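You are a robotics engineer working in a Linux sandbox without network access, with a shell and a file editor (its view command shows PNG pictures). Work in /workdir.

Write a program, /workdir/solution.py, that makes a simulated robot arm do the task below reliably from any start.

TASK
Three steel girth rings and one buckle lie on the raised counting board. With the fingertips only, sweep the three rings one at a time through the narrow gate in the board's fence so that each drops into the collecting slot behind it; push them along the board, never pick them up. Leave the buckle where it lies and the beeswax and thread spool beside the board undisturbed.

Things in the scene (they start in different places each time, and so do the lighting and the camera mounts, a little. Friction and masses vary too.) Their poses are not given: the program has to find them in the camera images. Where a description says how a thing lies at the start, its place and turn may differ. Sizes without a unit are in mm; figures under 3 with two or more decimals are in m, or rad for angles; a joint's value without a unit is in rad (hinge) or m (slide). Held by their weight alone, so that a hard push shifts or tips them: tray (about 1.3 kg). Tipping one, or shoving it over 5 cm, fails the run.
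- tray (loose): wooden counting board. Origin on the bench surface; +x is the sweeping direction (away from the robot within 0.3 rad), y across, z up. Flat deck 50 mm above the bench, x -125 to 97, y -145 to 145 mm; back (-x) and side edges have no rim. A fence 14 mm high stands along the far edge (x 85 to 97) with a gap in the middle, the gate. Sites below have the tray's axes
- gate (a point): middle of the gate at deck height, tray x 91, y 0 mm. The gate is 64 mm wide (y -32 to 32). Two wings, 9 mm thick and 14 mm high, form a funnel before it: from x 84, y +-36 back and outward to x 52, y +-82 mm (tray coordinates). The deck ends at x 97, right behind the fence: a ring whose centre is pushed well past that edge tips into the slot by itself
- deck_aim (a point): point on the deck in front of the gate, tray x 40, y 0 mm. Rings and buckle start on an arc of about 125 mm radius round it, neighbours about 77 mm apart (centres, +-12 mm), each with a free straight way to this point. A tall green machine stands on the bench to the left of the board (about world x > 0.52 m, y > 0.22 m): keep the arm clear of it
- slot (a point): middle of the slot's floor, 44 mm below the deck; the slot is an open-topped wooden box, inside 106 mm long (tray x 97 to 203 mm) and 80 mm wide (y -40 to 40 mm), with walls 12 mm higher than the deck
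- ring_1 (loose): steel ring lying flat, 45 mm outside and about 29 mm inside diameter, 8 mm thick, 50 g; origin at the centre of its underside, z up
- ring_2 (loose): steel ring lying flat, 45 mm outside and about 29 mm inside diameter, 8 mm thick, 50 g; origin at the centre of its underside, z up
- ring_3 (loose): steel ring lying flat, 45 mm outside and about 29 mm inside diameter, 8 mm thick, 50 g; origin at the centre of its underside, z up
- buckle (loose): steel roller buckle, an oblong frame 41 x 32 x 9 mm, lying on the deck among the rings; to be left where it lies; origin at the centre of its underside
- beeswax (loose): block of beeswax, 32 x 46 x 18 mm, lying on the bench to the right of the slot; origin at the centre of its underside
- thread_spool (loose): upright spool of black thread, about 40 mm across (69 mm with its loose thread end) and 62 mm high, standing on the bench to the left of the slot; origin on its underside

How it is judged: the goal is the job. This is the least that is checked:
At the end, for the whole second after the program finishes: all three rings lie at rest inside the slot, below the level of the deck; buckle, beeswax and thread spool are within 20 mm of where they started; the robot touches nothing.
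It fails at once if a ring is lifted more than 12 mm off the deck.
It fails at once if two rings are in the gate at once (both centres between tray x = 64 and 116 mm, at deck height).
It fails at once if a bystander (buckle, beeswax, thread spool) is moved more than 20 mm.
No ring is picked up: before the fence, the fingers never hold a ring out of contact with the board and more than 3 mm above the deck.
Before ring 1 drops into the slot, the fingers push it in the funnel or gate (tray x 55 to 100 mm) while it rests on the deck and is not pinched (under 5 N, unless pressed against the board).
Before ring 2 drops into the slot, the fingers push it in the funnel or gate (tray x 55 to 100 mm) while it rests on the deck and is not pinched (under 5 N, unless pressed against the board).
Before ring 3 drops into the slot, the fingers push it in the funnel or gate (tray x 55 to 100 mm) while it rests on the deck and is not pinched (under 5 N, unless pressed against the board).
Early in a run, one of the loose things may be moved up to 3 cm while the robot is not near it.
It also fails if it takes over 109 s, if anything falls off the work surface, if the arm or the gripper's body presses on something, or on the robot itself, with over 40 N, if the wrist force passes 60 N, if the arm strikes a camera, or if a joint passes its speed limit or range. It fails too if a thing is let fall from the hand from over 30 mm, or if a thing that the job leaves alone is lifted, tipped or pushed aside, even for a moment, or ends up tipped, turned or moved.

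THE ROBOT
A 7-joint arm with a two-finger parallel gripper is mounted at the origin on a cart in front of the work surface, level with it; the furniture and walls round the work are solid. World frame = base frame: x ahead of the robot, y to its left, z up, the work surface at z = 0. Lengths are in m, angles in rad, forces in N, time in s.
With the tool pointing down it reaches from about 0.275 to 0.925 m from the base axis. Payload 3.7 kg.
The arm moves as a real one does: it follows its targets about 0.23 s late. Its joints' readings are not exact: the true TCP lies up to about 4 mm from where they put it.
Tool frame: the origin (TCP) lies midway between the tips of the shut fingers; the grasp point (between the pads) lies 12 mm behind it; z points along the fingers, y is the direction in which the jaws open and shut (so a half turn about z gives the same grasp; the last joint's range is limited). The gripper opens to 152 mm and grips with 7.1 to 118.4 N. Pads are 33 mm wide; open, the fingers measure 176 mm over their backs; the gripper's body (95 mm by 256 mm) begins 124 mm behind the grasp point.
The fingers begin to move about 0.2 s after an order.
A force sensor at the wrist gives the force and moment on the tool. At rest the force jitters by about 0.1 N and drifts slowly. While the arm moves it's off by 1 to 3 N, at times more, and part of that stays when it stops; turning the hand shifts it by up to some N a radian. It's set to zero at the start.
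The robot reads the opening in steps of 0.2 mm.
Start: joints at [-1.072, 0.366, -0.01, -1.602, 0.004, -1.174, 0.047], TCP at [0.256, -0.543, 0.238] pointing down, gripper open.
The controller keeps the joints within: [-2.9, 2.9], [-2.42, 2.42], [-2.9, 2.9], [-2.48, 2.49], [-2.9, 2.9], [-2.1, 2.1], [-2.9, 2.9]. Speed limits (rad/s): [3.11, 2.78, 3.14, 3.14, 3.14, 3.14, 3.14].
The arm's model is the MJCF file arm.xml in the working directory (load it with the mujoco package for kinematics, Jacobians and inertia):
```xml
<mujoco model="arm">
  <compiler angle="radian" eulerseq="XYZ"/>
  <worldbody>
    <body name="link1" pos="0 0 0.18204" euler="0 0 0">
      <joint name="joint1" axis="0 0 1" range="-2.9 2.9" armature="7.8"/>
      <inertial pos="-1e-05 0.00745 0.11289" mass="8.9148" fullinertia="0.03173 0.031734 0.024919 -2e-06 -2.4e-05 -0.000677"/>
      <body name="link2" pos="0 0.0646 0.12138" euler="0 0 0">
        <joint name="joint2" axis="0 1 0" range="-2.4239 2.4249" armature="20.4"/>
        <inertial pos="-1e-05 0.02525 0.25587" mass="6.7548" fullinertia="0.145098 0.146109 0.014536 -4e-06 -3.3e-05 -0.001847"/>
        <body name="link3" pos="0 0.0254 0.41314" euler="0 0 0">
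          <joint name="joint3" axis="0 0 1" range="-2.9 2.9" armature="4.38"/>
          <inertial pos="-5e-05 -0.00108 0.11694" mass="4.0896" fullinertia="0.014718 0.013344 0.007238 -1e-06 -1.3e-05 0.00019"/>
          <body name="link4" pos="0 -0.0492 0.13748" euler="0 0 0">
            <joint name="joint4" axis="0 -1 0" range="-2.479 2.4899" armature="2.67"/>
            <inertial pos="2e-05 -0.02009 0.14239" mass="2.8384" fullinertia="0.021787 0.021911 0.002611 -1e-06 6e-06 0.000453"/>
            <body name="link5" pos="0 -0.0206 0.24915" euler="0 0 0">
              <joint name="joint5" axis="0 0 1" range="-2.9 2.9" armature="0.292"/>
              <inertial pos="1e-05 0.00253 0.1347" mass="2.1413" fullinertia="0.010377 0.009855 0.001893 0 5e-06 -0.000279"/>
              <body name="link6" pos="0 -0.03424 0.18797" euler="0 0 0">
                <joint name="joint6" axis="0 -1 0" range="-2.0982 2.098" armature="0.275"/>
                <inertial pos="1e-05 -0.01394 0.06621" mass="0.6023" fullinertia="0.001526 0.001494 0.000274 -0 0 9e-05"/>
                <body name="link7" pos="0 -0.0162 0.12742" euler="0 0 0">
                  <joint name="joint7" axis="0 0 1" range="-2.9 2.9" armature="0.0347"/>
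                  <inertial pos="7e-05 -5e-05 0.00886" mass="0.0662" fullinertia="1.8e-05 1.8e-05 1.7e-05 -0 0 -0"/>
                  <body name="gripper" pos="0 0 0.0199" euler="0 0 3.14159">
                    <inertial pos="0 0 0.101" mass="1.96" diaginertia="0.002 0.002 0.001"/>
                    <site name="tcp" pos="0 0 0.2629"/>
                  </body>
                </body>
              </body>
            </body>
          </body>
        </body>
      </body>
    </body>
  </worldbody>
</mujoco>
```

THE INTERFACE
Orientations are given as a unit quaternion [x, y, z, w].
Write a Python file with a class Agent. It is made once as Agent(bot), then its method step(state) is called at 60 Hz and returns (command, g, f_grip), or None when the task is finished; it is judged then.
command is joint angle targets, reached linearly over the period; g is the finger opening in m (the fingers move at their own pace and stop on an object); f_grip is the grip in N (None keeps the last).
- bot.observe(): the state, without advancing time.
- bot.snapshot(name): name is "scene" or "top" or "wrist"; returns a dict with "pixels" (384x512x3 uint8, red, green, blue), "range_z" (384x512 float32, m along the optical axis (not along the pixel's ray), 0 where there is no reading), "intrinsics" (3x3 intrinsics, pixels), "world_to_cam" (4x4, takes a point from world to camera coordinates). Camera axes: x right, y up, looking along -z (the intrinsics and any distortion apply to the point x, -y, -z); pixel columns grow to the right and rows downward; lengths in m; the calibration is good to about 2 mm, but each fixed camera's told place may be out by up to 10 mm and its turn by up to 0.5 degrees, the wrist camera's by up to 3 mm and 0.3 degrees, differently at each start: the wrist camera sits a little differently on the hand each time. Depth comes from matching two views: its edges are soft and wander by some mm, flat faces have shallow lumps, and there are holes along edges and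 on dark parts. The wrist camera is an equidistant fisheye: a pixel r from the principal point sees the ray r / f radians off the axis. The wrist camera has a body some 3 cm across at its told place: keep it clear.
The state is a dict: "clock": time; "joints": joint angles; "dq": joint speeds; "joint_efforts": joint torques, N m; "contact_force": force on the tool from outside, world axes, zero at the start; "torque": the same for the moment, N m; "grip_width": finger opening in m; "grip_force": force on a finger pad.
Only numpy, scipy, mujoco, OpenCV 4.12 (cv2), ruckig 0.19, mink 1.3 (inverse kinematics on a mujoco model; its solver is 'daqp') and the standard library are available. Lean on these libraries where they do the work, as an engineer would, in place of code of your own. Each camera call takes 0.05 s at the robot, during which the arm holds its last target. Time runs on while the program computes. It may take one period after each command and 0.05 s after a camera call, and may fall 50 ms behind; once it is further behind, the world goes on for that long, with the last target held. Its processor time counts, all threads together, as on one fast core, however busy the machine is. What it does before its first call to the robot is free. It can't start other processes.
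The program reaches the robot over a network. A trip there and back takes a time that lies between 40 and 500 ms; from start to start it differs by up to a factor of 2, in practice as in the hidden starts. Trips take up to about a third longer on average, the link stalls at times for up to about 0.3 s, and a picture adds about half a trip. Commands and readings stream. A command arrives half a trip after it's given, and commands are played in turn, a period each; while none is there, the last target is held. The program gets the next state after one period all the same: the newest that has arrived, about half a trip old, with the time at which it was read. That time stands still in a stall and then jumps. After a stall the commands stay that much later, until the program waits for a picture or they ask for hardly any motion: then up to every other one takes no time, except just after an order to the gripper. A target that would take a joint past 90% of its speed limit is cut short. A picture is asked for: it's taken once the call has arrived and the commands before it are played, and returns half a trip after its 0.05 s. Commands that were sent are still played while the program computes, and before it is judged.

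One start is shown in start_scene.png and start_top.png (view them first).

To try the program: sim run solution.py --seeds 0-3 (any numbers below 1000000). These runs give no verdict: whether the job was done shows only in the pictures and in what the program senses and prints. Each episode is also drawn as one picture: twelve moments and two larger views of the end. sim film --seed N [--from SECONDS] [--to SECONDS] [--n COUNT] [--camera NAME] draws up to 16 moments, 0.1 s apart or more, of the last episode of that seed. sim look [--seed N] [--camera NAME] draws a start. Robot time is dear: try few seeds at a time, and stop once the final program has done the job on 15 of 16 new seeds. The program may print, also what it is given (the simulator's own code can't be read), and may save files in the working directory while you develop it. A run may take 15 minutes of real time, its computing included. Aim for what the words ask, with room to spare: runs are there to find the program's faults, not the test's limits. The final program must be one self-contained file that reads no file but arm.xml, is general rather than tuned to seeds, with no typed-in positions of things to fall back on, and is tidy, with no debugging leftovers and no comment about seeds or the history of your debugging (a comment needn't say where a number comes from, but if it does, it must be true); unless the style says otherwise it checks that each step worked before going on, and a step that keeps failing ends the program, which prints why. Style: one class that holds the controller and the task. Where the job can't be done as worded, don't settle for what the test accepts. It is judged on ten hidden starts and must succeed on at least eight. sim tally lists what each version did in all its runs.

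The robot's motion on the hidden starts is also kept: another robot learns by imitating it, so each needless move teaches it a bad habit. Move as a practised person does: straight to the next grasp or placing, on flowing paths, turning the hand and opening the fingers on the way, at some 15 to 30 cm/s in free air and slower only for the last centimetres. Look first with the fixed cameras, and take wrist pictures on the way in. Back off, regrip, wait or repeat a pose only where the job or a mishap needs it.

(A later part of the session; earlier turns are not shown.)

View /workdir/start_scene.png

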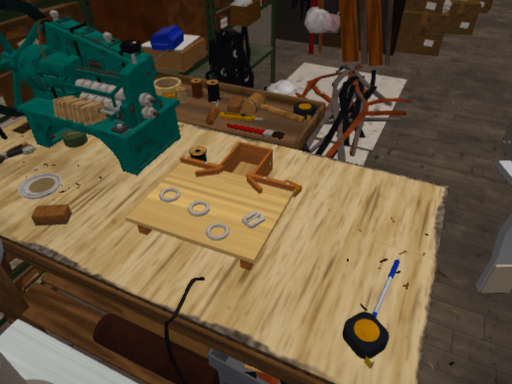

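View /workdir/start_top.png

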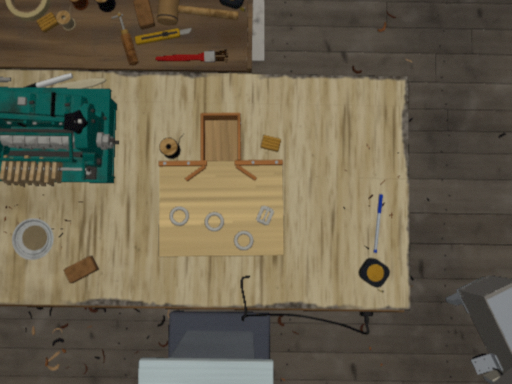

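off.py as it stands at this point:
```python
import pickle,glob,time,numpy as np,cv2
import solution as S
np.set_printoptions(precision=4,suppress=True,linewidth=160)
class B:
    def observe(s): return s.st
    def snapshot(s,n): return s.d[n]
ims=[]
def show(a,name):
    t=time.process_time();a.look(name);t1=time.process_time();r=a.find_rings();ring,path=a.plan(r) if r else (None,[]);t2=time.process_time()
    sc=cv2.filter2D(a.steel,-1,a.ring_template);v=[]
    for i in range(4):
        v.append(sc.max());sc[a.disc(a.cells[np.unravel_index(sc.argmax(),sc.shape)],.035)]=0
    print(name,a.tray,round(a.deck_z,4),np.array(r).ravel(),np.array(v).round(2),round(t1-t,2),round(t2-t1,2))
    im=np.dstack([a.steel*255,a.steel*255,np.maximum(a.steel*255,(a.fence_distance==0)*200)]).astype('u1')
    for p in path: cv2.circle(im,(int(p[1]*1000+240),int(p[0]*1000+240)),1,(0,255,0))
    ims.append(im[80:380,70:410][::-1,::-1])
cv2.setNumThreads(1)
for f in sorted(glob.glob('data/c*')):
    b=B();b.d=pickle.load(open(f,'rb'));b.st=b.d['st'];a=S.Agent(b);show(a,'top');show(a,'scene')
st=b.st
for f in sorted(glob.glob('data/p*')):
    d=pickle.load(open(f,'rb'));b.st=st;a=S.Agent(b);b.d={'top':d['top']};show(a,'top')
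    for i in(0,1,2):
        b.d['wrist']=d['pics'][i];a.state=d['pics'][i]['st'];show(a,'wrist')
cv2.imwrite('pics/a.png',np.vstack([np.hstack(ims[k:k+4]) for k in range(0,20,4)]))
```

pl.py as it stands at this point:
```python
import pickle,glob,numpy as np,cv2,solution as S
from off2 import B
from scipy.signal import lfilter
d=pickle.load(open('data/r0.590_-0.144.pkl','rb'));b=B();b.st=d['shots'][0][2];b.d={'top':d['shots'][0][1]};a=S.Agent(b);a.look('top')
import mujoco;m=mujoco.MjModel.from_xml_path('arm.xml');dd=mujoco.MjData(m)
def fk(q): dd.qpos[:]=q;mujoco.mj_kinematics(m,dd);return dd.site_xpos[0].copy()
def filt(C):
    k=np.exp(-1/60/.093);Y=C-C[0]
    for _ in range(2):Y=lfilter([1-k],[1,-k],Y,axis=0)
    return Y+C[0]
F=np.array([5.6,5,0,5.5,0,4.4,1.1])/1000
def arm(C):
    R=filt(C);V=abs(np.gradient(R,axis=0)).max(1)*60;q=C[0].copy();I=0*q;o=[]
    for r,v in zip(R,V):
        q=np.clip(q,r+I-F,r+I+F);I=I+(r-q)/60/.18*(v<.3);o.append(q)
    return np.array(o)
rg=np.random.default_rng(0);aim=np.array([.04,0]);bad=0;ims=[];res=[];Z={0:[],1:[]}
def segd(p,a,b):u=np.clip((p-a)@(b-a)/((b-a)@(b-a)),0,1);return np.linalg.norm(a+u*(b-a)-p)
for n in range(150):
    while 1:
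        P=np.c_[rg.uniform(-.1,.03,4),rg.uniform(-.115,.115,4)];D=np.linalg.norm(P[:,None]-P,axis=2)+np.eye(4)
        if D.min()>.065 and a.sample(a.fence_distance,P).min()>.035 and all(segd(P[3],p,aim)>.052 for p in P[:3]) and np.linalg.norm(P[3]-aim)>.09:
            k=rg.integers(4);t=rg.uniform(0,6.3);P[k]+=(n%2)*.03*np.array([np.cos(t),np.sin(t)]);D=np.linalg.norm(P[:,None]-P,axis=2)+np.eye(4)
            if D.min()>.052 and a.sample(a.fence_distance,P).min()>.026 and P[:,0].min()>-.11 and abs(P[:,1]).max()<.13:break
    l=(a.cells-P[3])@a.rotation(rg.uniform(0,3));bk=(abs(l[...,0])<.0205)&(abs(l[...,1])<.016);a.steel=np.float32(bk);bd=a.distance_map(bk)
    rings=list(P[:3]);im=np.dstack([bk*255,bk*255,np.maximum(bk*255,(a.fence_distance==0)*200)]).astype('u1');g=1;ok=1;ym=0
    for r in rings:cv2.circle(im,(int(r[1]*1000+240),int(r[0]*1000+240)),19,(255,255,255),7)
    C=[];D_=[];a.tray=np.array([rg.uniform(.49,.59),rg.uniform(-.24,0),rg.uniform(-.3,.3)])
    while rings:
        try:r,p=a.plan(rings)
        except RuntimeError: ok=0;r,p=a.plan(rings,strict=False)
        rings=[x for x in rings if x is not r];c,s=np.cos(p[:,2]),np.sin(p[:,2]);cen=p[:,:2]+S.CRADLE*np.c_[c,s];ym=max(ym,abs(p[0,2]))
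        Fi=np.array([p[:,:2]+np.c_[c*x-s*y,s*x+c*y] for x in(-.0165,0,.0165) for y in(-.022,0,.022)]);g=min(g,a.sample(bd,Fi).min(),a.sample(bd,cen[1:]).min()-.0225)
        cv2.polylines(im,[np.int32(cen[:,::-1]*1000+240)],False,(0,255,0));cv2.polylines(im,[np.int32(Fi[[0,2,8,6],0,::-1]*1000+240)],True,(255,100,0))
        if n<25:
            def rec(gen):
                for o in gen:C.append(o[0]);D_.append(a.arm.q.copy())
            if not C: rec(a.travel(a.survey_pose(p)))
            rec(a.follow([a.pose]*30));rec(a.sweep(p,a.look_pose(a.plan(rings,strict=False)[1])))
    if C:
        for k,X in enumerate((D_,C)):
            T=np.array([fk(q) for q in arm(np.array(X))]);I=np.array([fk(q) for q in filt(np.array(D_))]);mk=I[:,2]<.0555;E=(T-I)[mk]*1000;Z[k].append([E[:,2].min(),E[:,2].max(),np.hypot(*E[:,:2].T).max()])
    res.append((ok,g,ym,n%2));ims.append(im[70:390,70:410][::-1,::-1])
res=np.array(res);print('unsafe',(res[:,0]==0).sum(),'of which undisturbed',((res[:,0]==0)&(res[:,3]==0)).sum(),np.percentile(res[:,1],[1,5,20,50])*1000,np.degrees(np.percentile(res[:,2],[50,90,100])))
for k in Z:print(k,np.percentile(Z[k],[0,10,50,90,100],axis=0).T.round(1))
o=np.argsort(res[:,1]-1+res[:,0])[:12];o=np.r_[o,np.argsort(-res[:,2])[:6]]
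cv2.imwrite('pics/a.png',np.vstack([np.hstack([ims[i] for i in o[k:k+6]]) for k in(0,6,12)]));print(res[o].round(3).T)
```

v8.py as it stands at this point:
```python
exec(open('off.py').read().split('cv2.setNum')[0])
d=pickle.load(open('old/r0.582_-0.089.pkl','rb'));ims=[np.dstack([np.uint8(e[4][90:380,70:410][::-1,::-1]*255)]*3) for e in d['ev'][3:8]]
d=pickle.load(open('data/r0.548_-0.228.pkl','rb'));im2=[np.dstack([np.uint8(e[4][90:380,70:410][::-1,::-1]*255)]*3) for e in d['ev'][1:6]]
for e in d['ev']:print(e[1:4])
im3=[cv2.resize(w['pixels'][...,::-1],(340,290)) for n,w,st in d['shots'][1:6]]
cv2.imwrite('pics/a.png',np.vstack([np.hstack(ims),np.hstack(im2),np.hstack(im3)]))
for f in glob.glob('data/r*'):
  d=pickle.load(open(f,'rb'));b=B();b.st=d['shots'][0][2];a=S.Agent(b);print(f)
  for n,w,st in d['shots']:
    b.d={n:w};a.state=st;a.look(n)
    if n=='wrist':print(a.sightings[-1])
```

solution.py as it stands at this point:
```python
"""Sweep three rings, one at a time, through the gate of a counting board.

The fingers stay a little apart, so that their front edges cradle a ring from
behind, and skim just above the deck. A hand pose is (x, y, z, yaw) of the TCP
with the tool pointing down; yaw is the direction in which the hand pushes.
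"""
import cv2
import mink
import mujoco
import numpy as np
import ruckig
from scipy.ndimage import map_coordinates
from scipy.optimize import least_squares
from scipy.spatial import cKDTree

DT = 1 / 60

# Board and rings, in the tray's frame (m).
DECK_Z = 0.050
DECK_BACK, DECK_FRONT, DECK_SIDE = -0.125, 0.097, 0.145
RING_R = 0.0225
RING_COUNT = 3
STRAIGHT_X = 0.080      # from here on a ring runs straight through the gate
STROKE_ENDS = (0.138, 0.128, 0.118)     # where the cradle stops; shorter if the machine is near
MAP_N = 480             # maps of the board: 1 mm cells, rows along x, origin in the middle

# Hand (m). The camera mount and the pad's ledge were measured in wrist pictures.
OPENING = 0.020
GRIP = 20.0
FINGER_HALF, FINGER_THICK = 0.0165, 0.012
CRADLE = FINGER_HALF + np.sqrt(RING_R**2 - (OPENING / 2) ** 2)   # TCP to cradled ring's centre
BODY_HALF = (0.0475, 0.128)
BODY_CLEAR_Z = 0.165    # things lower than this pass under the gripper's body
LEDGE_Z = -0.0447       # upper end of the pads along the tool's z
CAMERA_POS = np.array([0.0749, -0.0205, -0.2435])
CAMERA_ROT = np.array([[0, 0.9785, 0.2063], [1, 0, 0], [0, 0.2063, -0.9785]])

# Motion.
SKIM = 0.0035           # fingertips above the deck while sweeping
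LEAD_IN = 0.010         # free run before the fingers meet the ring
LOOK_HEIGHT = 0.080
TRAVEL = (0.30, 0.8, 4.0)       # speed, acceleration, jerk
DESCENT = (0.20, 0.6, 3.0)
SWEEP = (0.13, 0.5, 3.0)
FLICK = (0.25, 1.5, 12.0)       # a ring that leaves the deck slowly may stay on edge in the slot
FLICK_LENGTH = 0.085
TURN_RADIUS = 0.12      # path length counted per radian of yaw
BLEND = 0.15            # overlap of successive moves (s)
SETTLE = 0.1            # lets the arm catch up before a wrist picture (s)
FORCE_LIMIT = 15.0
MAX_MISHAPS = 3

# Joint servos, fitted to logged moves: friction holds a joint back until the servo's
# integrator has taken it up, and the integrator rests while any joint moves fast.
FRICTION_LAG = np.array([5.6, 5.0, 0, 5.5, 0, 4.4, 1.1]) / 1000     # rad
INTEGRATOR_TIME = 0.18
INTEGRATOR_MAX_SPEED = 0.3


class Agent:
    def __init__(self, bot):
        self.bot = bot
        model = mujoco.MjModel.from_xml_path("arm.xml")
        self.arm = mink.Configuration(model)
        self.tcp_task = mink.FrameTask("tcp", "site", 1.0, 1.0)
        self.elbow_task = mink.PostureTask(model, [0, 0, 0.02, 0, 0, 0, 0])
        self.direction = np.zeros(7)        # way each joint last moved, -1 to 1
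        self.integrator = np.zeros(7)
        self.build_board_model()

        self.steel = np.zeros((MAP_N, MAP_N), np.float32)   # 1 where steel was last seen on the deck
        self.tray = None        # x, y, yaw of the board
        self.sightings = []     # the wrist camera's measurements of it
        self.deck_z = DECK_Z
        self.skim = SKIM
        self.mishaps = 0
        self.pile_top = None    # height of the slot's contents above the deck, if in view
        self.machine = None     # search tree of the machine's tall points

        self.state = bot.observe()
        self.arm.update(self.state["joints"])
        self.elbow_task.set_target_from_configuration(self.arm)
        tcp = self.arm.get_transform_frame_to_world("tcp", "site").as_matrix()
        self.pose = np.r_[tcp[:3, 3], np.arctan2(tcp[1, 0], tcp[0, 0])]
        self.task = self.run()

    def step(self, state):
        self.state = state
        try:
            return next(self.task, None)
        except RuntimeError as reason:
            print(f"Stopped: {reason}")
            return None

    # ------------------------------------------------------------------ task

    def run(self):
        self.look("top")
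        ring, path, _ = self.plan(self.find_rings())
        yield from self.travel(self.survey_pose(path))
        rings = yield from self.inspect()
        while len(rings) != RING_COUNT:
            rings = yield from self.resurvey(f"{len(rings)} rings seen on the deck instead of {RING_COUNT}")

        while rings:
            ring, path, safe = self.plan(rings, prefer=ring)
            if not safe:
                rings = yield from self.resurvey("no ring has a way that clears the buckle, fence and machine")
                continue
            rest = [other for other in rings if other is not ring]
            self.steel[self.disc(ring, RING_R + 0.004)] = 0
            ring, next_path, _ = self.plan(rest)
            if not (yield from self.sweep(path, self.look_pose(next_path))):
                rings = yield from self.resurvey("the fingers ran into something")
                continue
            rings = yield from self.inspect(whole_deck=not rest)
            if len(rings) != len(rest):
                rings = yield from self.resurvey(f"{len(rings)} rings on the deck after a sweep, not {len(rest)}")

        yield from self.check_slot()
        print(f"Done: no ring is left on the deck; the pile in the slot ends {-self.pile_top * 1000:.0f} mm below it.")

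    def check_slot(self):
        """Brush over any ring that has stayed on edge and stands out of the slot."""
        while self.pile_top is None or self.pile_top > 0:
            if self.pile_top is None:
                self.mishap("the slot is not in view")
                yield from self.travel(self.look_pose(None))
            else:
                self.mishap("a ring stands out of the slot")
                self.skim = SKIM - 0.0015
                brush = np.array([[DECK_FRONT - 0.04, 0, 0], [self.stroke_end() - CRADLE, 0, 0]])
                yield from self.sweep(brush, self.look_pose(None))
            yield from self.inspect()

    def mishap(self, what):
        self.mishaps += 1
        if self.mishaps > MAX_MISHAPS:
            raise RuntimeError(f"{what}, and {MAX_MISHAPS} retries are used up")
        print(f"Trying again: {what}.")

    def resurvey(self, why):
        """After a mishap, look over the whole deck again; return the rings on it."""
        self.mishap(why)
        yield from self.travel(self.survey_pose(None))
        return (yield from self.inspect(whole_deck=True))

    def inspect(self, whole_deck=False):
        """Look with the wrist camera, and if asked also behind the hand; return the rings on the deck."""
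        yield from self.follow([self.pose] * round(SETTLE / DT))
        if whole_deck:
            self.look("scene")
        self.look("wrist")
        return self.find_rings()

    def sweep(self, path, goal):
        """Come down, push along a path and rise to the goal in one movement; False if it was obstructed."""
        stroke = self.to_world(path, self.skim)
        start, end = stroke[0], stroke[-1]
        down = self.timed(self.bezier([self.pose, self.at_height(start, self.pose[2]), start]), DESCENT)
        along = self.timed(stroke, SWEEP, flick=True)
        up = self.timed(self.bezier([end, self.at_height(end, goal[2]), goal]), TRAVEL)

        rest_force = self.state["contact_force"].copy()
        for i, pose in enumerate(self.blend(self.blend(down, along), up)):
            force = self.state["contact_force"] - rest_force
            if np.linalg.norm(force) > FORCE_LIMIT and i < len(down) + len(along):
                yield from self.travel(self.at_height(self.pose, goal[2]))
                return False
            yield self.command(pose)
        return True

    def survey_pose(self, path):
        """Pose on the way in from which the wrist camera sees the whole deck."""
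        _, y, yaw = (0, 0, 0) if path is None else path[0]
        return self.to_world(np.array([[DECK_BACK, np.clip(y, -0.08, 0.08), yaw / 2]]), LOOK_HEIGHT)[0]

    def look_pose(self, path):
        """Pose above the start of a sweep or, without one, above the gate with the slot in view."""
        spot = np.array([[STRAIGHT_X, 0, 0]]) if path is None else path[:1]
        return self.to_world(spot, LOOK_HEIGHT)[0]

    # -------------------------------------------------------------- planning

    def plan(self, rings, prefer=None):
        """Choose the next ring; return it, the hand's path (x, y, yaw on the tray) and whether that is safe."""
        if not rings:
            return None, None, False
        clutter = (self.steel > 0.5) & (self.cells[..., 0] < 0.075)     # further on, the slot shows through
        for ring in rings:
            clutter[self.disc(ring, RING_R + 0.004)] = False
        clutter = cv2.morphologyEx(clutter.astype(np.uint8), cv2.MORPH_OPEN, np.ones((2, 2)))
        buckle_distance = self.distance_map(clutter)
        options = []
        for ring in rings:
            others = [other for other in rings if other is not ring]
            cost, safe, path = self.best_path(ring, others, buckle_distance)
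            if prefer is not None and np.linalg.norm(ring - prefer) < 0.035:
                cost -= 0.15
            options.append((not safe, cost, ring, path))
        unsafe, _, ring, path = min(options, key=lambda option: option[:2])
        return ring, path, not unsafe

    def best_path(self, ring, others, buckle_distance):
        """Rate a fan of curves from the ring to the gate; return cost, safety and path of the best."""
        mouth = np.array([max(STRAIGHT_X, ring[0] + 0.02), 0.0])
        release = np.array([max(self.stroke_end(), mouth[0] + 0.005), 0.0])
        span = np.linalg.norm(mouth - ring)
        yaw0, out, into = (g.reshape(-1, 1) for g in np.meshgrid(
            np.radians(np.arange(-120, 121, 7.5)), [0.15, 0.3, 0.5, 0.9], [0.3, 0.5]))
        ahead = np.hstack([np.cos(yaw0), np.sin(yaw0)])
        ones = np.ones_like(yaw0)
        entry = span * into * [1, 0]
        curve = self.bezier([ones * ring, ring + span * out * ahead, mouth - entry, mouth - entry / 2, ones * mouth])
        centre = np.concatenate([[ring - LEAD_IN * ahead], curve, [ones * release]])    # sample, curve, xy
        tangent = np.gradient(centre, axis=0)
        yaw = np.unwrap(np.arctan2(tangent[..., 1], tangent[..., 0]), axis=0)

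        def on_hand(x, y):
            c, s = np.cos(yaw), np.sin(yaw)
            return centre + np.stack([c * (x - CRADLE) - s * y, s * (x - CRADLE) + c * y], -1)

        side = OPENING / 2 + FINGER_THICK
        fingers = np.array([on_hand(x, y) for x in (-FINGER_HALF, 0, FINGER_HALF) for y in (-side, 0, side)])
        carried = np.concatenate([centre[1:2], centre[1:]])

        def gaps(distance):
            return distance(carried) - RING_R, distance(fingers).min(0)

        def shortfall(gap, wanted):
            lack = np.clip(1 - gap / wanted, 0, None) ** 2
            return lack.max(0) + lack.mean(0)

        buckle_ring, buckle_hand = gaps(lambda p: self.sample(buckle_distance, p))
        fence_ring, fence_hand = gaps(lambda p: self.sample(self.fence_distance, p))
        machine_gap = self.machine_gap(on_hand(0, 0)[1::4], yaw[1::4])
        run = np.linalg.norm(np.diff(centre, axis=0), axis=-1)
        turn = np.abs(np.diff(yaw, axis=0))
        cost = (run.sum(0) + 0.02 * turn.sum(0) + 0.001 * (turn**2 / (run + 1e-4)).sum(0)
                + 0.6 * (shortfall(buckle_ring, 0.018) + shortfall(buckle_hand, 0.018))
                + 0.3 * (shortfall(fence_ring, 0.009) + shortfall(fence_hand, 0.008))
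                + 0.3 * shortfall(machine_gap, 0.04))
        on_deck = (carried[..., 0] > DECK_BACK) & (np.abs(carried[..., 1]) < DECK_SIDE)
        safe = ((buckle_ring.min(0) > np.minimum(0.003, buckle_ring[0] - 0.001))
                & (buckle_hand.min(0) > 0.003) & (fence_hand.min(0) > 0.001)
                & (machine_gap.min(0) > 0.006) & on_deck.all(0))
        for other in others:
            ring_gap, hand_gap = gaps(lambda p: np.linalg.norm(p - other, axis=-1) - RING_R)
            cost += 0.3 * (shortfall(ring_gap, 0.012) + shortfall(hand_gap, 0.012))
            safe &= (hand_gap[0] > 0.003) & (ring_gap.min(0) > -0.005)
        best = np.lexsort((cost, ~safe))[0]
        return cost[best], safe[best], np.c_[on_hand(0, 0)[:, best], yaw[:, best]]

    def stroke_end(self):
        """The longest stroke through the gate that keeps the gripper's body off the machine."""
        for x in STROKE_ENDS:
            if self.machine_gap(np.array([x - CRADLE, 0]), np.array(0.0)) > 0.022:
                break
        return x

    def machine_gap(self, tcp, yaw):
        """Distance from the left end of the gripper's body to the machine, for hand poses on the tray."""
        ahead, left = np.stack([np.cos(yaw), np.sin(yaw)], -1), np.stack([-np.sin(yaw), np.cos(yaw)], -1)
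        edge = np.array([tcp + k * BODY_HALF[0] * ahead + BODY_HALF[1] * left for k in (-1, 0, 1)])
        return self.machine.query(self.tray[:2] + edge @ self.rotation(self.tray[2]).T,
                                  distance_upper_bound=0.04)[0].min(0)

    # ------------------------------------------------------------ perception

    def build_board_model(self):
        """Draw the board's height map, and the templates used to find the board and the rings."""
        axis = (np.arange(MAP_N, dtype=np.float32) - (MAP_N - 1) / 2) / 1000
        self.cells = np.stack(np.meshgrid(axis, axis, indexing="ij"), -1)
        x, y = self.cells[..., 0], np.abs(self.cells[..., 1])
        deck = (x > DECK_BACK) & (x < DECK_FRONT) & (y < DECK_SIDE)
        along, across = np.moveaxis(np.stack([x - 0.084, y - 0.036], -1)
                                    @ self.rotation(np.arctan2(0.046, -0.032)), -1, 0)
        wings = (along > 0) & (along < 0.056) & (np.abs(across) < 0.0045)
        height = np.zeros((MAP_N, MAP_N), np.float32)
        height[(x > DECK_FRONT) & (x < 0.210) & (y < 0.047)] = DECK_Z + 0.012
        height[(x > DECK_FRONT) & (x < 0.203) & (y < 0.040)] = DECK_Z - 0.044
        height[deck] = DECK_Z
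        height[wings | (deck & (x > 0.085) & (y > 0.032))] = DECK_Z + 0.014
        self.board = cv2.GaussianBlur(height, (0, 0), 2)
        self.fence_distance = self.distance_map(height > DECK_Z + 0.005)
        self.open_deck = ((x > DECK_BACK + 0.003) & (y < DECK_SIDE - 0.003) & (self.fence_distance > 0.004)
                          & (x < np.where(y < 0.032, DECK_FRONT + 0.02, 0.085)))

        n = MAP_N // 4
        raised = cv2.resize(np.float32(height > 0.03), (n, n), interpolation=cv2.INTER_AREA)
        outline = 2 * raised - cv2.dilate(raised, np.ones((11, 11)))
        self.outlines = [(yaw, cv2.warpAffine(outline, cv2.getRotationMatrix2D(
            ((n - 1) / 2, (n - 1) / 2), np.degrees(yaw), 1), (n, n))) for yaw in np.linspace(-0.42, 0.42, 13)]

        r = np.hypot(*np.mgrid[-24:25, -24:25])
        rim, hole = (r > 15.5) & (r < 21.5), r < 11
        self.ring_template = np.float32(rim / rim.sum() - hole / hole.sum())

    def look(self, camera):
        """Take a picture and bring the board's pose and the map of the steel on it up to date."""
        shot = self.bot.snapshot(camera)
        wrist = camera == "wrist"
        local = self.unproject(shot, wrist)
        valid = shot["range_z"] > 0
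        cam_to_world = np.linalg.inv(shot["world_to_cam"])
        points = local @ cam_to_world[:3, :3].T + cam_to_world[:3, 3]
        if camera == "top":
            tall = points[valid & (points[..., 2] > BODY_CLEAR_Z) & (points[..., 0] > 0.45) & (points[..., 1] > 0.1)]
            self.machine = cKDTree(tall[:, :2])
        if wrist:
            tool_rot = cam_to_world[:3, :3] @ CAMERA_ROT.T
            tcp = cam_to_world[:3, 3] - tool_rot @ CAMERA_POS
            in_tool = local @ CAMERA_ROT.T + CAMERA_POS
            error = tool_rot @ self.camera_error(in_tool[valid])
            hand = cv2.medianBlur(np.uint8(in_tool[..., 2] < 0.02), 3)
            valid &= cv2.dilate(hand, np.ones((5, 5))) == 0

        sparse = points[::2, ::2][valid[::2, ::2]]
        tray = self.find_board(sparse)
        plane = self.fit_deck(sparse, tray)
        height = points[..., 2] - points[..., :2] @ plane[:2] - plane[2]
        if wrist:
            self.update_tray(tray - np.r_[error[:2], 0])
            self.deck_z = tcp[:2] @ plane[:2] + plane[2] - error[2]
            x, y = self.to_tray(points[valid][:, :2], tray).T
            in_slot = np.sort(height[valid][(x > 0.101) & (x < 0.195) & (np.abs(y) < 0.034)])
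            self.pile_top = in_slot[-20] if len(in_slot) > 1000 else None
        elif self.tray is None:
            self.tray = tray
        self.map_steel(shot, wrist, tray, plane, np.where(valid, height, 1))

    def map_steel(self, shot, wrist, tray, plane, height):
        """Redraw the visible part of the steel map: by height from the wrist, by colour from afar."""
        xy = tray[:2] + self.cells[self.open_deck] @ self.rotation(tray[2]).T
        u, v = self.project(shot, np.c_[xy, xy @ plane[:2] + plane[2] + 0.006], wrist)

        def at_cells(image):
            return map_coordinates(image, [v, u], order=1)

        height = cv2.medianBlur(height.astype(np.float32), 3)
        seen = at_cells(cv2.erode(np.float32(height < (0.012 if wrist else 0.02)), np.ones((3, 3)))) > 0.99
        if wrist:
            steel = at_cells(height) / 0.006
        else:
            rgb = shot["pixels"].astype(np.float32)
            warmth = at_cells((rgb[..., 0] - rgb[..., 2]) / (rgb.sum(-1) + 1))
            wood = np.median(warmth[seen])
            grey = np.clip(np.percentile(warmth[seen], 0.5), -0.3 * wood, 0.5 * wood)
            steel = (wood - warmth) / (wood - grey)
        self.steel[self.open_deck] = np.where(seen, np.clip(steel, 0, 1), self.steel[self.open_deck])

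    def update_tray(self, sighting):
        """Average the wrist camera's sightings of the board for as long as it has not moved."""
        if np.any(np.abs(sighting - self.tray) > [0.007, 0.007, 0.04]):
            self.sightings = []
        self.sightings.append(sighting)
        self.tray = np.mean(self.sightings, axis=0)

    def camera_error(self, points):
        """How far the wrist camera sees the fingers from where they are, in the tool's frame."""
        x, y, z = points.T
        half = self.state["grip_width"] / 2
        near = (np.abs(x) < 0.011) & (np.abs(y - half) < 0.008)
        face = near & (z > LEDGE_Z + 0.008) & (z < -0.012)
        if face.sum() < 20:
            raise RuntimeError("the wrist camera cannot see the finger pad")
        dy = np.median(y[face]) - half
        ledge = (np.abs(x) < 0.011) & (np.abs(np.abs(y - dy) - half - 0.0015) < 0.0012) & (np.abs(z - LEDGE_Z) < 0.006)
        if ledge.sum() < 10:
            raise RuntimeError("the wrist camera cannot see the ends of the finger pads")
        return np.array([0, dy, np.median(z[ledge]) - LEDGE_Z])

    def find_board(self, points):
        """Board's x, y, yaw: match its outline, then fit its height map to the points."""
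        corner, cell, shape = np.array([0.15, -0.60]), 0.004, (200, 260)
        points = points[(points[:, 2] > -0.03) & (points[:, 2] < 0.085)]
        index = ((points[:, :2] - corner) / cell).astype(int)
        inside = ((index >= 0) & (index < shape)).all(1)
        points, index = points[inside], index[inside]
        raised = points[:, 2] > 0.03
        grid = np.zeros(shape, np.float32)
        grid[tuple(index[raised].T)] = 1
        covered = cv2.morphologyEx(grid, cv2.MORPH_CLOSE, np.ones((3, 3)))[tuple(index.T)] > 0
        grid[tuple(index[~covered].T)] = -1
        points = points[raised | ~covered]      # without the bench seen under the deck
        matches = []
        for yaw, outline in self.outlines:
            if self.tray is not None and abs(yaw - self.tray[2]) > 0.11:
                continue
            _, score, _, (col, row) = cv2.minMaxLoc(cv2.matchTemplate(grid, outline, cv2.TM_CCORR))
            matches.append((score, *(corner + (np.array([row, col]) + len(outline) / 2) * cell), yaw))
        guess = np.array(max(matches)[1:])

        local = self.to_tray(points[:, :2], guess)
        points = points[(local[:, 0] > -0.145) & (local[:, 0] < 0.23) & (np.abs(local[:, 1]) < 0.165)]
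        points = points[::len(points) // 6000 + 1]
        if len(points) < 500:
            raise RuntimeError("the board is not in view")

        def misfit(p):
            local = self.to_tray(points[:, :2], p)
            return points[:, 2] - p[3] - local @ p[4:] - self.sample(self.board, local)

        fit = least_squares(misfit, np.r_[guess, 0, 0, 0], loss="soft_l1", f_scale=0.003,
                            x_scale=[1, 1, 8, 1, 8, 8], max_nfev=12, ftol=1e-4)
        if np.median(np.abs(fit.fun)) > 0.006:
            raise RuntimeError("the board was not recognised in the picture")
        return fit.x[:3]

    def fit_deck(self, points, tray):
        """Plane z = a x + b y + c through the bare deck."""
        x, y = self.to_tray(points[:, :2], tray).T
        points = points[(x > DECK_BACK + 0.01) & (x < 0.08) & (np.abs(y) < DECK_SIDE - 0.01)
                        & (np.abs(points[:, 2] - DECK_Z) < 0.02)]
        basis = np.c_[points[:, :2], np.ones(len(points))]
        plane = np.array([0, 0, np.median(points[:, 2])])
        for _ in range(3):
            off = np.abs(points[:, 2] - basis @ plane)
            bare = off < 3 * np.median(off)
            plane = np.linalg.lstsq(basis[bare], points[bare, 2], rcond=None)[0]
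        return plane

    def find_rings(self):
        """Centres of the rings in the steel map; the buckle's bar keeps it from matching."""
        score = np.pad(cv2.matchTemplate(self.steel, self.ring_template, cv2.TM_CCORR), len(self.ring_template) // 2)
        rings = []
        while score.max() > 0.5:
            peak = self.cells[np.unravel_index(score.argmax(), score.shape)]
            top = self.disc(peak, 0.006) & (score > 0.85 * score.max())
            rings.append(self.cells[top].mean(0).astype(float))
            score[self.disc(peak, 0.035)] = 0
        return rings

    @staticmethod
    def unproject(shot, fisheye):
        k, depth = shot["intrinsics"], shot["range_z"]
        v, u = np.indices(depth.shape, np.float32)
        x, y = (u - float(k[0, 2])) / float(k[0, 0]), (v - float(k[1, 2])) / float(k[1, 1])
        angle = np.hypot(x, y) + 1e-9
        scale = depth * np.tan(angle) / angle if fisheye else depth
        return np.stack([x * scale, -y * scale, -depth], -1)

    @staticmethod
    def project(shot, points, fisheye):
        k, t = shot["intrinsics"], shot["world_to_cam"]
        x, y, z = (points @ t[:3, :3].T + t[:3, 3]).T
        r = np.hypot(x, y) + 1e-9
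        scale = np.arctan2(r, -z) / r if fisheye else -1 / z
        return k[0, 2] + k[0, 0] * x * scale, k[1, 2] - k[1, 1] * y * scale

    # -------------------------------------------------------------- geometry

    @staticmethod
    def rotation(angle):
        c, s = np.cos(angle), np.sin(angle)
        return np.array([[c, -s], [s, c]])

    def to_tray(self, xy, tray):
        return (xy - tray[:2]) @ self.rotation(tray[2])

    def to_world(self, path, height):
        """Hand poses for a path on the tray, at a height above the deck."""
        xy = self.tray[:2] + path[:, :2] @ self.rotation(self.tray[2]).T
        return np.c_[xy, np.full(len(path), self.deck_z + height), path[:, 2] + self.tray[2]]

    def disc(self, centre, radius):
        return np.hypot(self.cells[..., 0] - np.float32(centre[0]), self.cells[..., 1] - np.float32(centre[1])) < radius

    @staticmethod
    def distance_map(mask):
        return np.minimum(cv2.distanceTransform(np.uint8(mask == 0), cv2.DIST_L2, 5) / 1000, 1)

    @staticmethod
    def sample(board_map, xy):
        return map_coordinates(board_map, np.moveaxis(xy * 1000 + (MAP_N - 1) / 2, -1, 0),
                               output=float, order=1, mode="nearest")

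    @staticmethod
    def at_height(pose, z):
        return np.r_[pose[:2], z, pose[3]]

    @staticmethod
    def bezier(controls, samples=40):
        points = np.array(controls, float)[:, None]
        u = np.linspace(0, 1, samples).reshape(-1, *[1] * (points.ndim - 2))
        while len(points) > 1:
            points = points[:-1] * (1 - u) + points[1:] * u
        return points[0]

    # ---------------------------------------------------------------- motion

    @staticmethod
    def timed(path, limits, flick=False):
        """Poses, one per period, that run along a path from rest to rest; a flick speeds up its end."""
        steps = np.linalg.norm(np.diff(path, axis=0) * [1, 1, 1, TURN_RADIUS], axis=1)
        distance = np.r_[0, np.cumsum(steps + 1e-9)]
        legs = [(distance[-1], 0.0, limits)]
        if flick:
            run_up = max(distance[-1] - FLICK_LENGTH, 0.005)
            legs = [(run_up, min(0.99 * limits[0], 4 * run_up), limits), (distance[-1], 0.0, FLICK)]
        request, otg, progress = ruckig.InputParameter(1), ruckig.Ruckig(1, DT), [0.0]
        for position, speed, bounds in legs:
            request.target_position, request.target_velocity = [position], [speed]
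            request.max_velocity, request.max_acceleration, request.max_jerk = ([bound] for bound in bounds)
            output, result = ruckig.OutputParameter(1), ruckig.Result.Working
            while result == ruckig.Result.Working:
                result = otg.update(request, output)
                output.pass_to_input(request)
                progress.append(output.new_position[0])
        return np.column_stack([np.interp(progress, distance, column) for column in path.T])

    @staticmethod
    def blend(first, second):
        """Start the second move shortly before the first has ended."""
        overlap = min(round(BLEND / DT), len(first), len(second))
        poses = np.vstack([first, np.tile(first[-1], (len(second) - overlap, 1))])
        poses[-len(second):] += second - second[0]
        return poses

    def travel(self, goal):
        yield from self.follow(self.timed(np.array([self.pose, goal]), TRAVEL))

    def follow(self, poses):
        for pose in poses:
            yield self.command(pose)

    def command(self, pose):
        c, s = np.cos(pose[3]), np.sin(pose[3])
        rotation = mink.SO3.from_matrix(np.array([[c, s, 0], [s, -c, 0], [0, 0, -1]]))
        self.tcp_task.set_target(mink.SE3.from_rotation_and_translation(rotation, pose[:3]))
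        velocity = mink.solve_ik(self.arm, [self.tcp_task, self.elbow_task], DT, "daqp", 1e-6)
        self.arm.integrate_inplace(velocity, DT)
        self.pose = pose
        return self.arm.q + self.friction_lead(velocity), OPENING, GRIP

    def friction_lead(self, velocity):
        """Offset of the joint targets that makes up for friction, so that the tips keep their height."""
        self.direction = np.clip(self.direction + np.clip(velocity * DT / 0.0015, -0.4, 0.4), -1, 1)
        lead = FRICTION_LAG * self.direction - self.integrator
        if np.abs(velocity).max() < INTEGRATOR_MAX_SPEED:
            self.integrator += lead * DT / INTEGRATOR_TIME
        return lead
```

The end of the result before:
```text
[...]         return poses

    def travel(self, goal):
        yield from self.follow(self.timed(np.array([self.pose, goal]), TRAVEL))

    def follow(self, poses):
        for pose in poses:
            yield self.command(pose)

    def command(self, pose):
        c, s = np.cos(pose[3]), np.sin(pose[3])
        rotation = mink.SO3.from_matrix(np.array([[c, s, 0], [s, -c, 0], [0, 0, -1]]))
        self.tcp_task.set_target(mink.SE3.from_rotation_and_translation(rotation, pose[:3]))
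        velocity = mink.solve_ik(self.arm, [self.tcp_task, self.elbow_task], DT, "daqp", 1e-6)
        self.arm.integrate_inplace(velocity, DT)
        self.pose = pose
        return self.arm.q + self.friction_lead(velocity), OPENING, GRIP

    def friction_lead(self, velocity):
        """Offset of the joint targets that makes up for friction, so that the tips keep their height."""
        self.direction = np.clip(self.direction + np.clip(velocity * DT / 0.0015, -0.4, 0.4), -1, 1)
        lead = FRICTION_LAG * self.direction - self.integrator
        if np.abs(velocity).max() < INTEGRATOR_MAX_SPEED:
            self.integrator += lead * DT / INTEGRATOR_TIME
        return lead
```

```bash
cd /workdir; sed -i 's/np.arange(-120, 121, 7.5)/np.arange(-105, 106, 7.5)/; s/while score.max() > 0.5:/while score.max() > 0.6:/' solution.py
cat > v9.py <<'E'
exec(open('off.py').read().split('cv2.setNum')[0])
for f in glob.glob('old/r*'):
  d=pickle.load(open(f,'rb'));o=[]
  for n,w,st in d['shots']:
    if n!='wrist':continue
    x,y,z=(S.Agent.unproject(w,True)@S.CAMERA_ROT.T+S.CAMERA_POS)[w['range_z']>0].T;h=st['grip_width']/2
    face=(abs(x)<.011)&(abs(y-h)<.008)&(z>S.LEDGE_Z+.008)&(z<-.012);dy=np.median(y[face])-h
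    l=(abs(x)<.011)&(abs(abs(y-dy)-h-.0015)<.0012)&(abs(z-S.LEDGE_Z)<.006);o.append((face.sum(),l.sum(),dy*1e3,(np.median(z[l])-S.LEDGE_Z)*1e3))
  sc=[]
  b=B();b.st=st;a=S.Agent(b)
  for e in d['ev']:
    s=np.pad(cv2.matchTemplate(e[4],a.ring_template,cv2.TM_CCORR),24)
    for i in range(4): sc.append(s.max());s[a.disc(a.cells[np.unravel_index(s.argmax(),s.shape)],.035)]=0
  sc=np.array(sc);o=np.array(o);print(f,o.min(0).round(1),o.max(0).round(1),sc[sc>.6].min().round(2),sc[sc<.6].max().round(2))
E
python v9.py; OMP_NUM_THREADS=1 python -c "
s=open('pl.py').read().replace('try:r,p=a.plan(rings)','r,p,k=a.plan(rings);ok&=int(k)').replace('except RuntimeError: ok=0;r,p=a.plan(rings,strict=False)','').replace('n<25','n<1').replace(',strict=False','');exec(s)" | head -1
```

```text
old/r0.499_-0.126.pkl [119.  160.   -0.   -2.2] [131.  179.    0.2  -1.9] 0.89 0.32
old/r0.590_-0.144.pkl [114.  170.    2.9  -1.7] [123.  178.    3.   -1.5] 0.85 0.29
old/r0.546_-0.115.pkl [107.  161.    0.1  -3.7] [116.  176.    0.3  -3.6] 0.88 0.31
old/r0.537_-0.235.pkl [113.  195.   -2.    0.2] [125.  207.   -1.5   0.8] 0.85 0.33
old/r0.521_-0.146.pkl [115.  211.   -1.9   1.3] [121.  215.   -1.7   1.4] 0.88 0.3
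old/r0.551_-0.008.pkl [118.  197.    1.4  -0.2] [135.  204.    1.4   0.1] 0.88 0.28
old/r0.548_-0.228.pkl [113.  190.   -0.3  -3. ] [121.  205.    0.   -2.7] 0.86 0.27
old/r0.517_0.068.pkl [120.  183.   -1.9  -1.6] [125.  193.   -1.8  -1.5] 0.87 0.38
old/r0.582_-0.089.pkl [114.  176.    0.6  -0.7] [124.  197.    0.9  -0.1] 0.85 0.36
old/r0.551_-0.170.pkl [132.  141.    0.6  -1.2] [136.  169.    0.8  -1. ] 0.89 0.29
Traceback (most recent call last):
  File "<string>", line 2, in <module>
    s=open('pl.py').read().replace('try:r,p=a.plan(rings)','r,p,k=a.plan(rings);ok&=int(k)').replace('except RuntimeError: ok=0;r,p=a.plan(rings,strict=False)','').replace('n<25','n<1').replace(',strict=False','');exec(s)
                                                                                                                                                                                                                      ~~~~^^^
  File "<string>", line 4, in <module>
FileNotFoundError: [Errno 2] No such file or directory: 'data/r0.590_-0.144.pkl'
```

```bash
cd /workdir; sim run solution.py --seeds 100-107 | tee o1.txt | grep -v -e printed -e drawn; sim tally | tail -2
cat > mont.py <<'E'
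import sys,re,cv2,numpy as np
F=re.findall(r'picture: (\S+)',open(sys.argv[1]).read());I=[]
for f in F:
    im=cv2.imread(f);a=cv2.resize(im[775:965,200:420],(330,285));b=cv2.resize(im[40:170,50:240],(330,226));c=cv2.resize(im[490:620,950:1140],(330,226))
    x=np.vstack([b,c,a]);cv2.putText(x,f.split('_')[-1][:-4],(5,20),0,.7,(0,0,255),2);I.append(x)
cv2.imwrite('pics/a.png',np.vstack([np.hstack(I[:4]),np.hstack(I[4:])]))
E
python mont.py o1.txt
```

View /workdir/pics/a.png

```text
seed 100: ran (18.33 s, 0.36 s of it while the program computed)
  peaks (forces smoothed over 0.04 s; joint_speed as a share of its limit): {'wrist_N': 5.18, 'joint_speed': 0.47}
    Done: no ring is left on the deck; the pile in the slot ends 17 mm below it.
seed 101: ran (17.27 s, 0.27 s of it while the program computed)
  peaks (forces smoothed over 0.04 s; joint_speed as a share of its limit): {'wrist_N': 2.93, 'joint_speed': 0.25}
    Done: no ring is left on the deck; the pile in the slot ends 16 mm below it.
seed 102: ran (18.81 s, 0.52 s of it while the program computed)
  peaks (forces smoothed over 0.04 s; joint_speed as a share of its limit): {'wrist_N': 2.76, 'joint_speed': 0.56}
    Done: no ring is left on the deck; the pile in the slot ends 17 mm below it.
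seed 103: ran (17.89 s, 0.18 s of it while the program computed)
  peaks (forces smoothed over 0.04 s; joint_speed as a share of its limit): {'wrist_N': 4.72, 'joint_speed': 0.35}
    Done: no ring is left on the deck; the pile in the slot ends 18 mm below it.
seed 104: ran (18.89 s, 0.22 s of it while the program computed)
  peaks (forces smoothed over 0.04 s; joint_speed as a share of its limit): {'wrist_N': 2.47, 'joint_speed': 0.49}
    Done: no ring is left on the deck; the pile in the slot ends 16 mm below it.
seed 105: ran (19.22 s, 0.28 s of it while the program computed)
  peaks (forces smoothed over 0.04 s; joint_speed as a share of its limit): {'wrist_N': 2.26, 'joint_speed': 0.54}
    Done: no ring is left on the deck; the pile in the slot ends 17 mm below it.
seed 106: ran (18.71 s, 0.38 s of it while the program computed)
  peaks (forces smoothed over 0.04 s; joint_speed as a share of its limit): {'wrist_N': 2.84, 'joint_speed': 0.57}
    Done: no ring is left on the deck; the pile in the slot ends 14 mm below it.
seed 107: ran (21.82 s, 0.38 s of it while the program computed)
  peaks (forces smoothed over 0.04 s; joint_speed as a share of its limit): {'wrist_N': 2.67, 'joint_speed': 0.39}
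    Done: no ring is left on the deck; the pile in the slot ends 14 mm below it.
8 run
version 9, fault.py: 1 runs, on seeds 2; peak wrist force 3 N, highest fall 12 mm, largest shift of a thing to be left alone 0 mm
version 10, solution.py as it stands: 8 runs, on seeds 100-107; peak wrist force 5 N, highest fall 18 mm, largest shift of a thing to be left alone 0 mm
```

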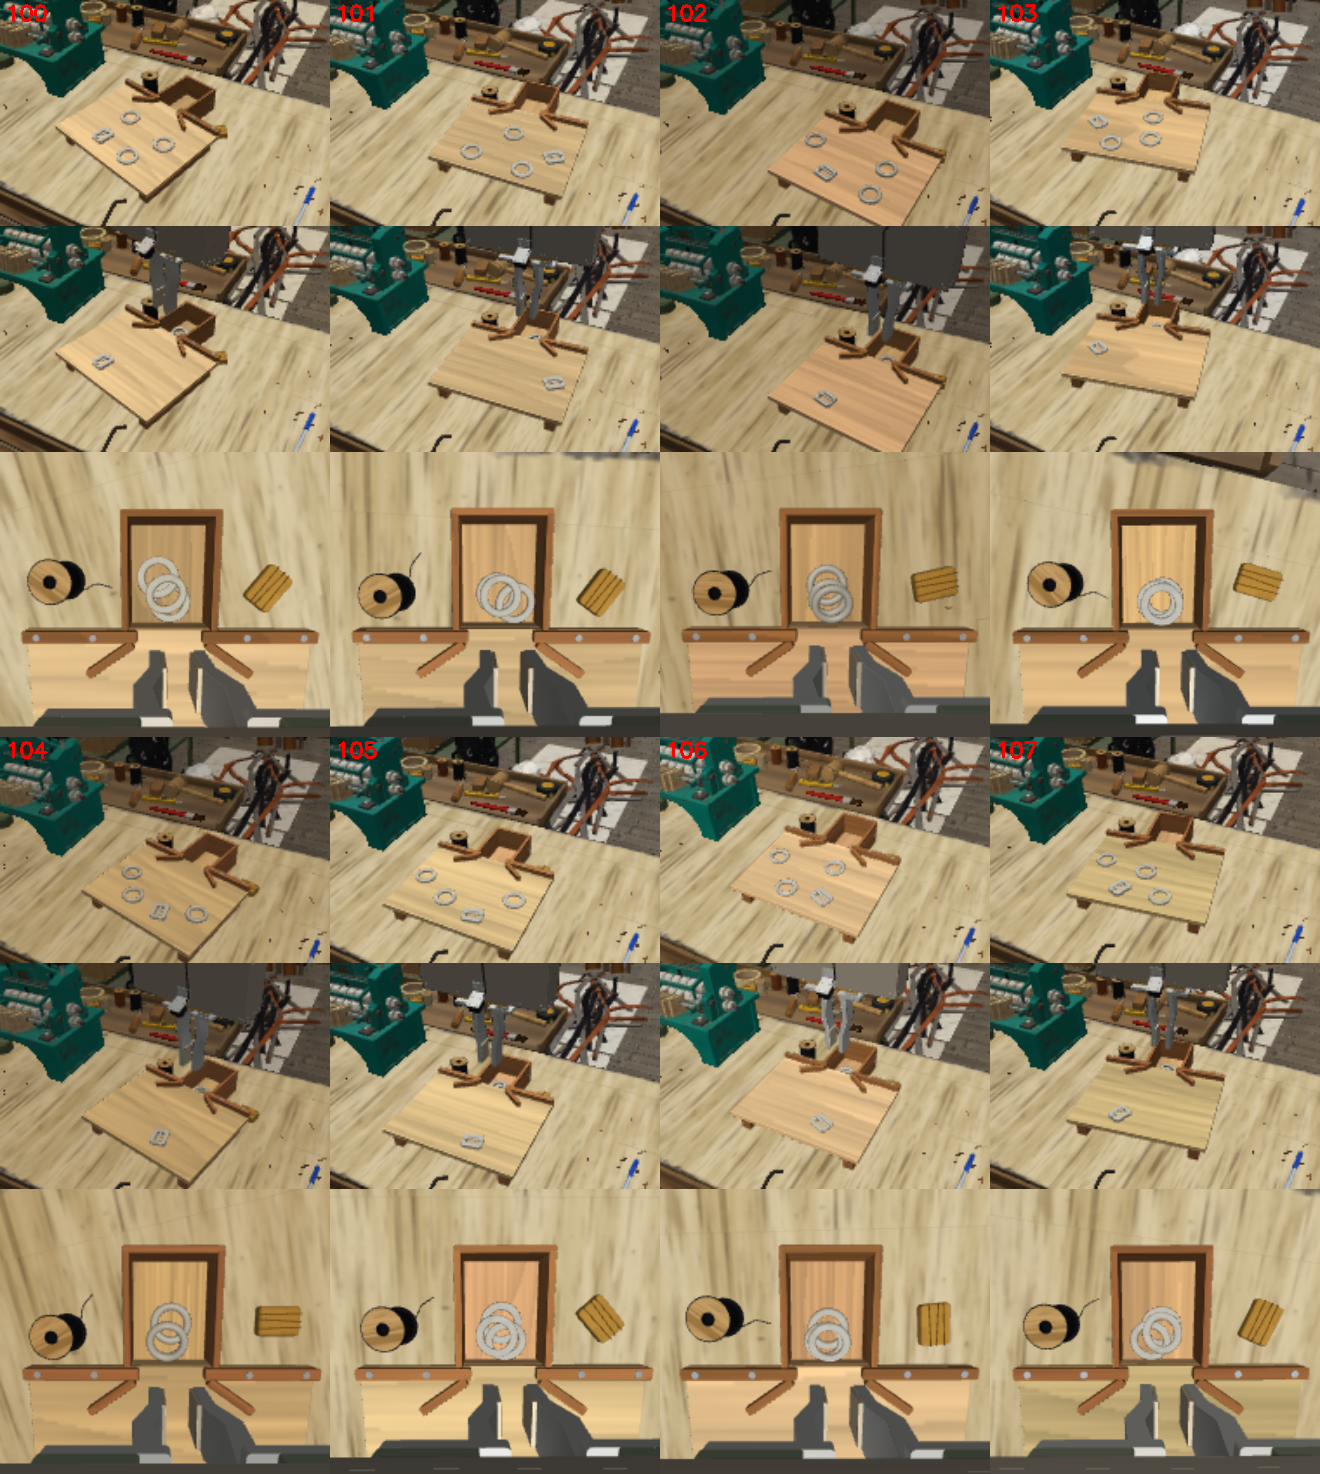

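```bash
cd /workdir; sim run solution.py --seeds 108-115 | tee o2.txt | grep -v -e printed -e drawn; sim tally | tail -1; python mont.py o2.txt
```

View /workdir/pics/a.png

```text
seed 108: ran (18.39 s, 0.53 s of it while the program computed)
  peaks (forces smoothed over 0.04 s; joint_speed as a share of its limit): {'wrist_N': 2.87, 'joint_speed': 0.52}
    Done: no ring is left on the deck; the pile in the slot ends 22 mm below it.
seed 109: ran (18.63 s, 0.57 s of it while the program computed)
  peaks (forces smoothed over 0.04 s; joint_speed as a share of its limit): {'wrist_N': 2.79, 'joint_speed': 0.52}
    Done: no ring is left on the deck; the pile in the slot ends 16 mm below it.
seed 110: ran (19.62 s, 0.62 s of it while the program computed)
  peaks (forces smoothed over 0.04 s; joint_speed as a share of its limit): {'wrist_N': 4.14, 'joint_speed': 0.51}
    Done: no ring is left on the deck; the pile in the slot ends 14 mm below it.
seed 111: ran (17.99 s, 0.92 s of it while the program computed)
  peaks (forces smoothed over 0.04 s; joint_speed as a share of its limit): {'wrist_N': 3.7, 'joint_speed': 0.54}
    Done: no ring is left on the deck; the pile in the slot ends 24 mm below it.
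seed 112: ran (18.51 s, 0.23 s of it while the program computed)
  peaks (forces smoothed over 0.04 s; joint_speed as a share of its limit): {'wrist_N': 2.77, 'joint_speed': 0.42}
    Done: no ring is left on the deck; the pile in the slot ends 17 mm below it.
seed 113: ran (17.88 s, 0.36 s of it while the program computed)
  peaks (forces smoothed over 0.04 s; joint_speed as a share of its limit): {'wrist_N': 5.09, 'joint_speed': 0.49}
    Done: no ring is left on the deck; the pile in the slot ends 17 mm below it.
seed 114: ran (18.17 s, 0.24 s of it while the program computed)
  peaks (forces smoothed over 0.04 s; joint_speed as a share of its limit): {'wrist_N': 3.21, 'joint_speed': 0.58}
    Done: no ring is left on the deck; the pile in the slot ends 20 mm below it.
seed 115: ran (17.68 s, 0.33 s of it while the program computed)
  peaks (forces smoothed over 0.04 s; joint_speed as a share of its limit): {'wrist_N': 2.96, 'joint_speed': 0.47}
    Done: no ring is left on the deck; the pile in the slot ends 26 mm below it.
8 run
version 10, solution.py as it stands: 16 runs, on seeds 100-115; peak wrist force 5 N, highest fall 18 mm, largest shift of a thing to be left alone 0 mm
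```

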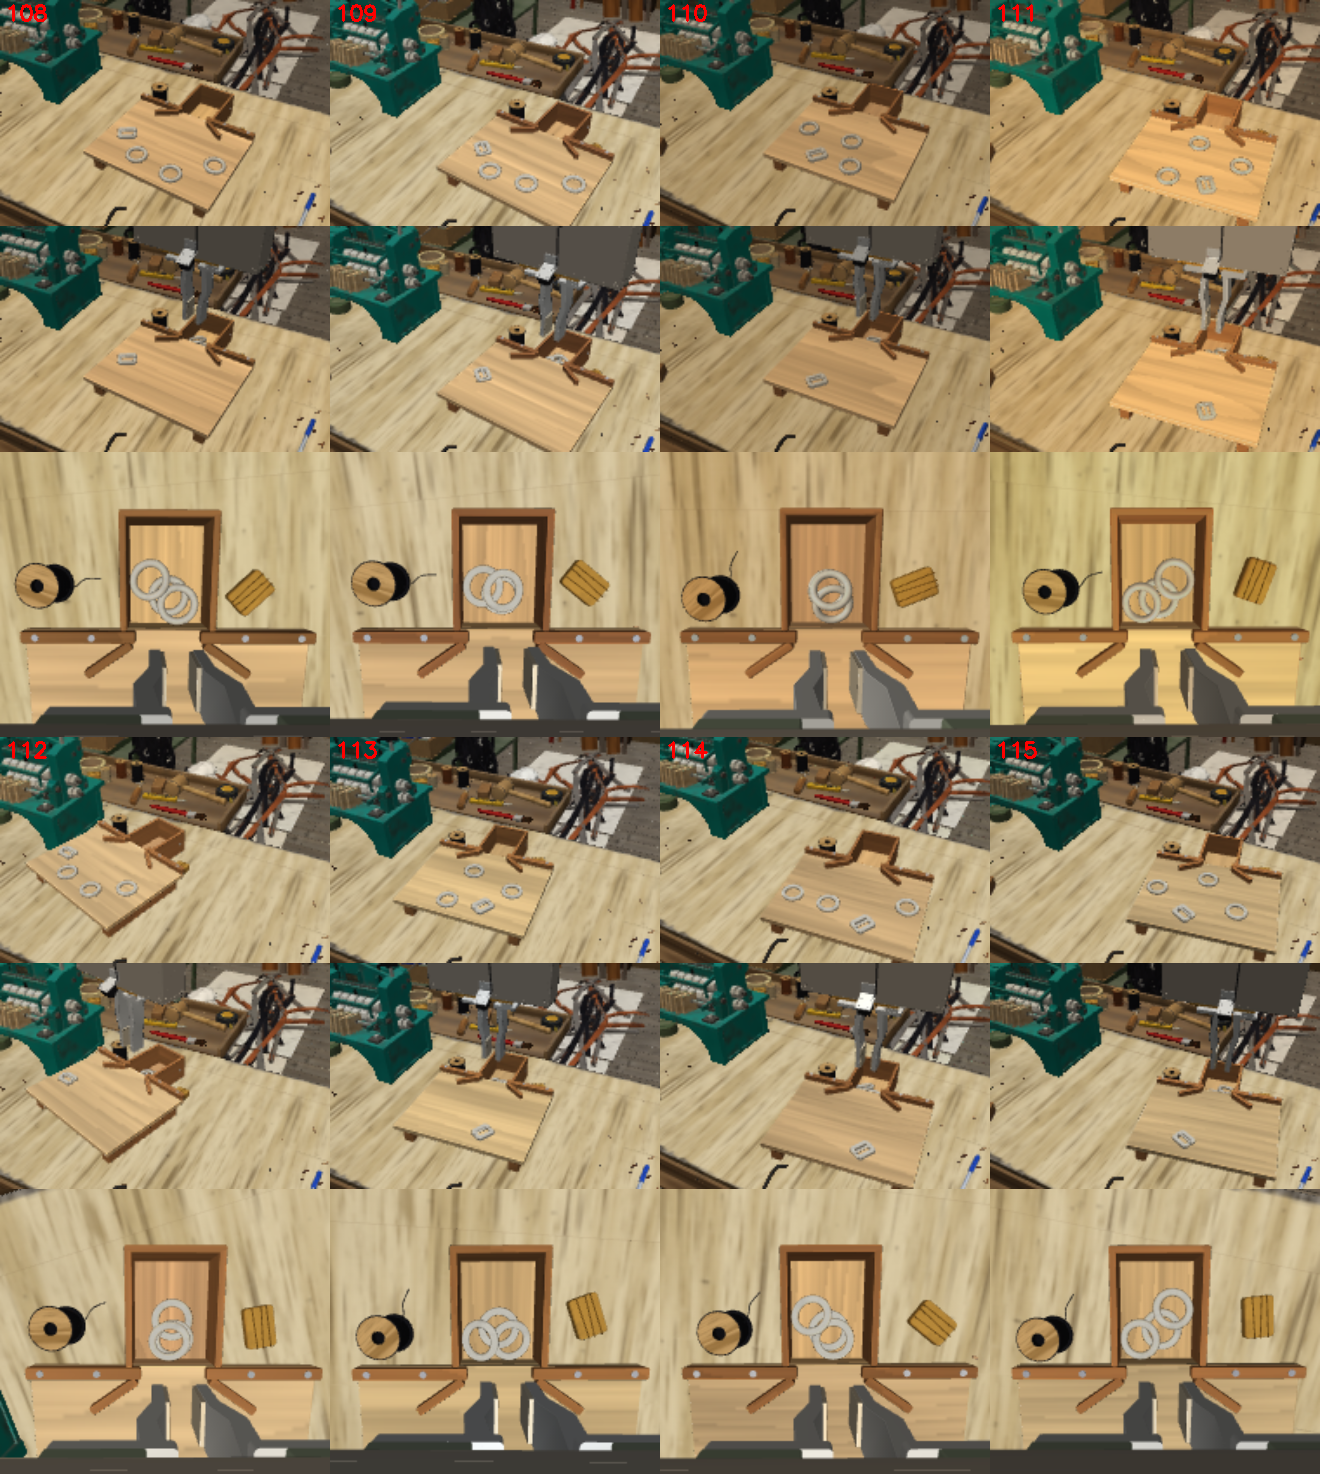

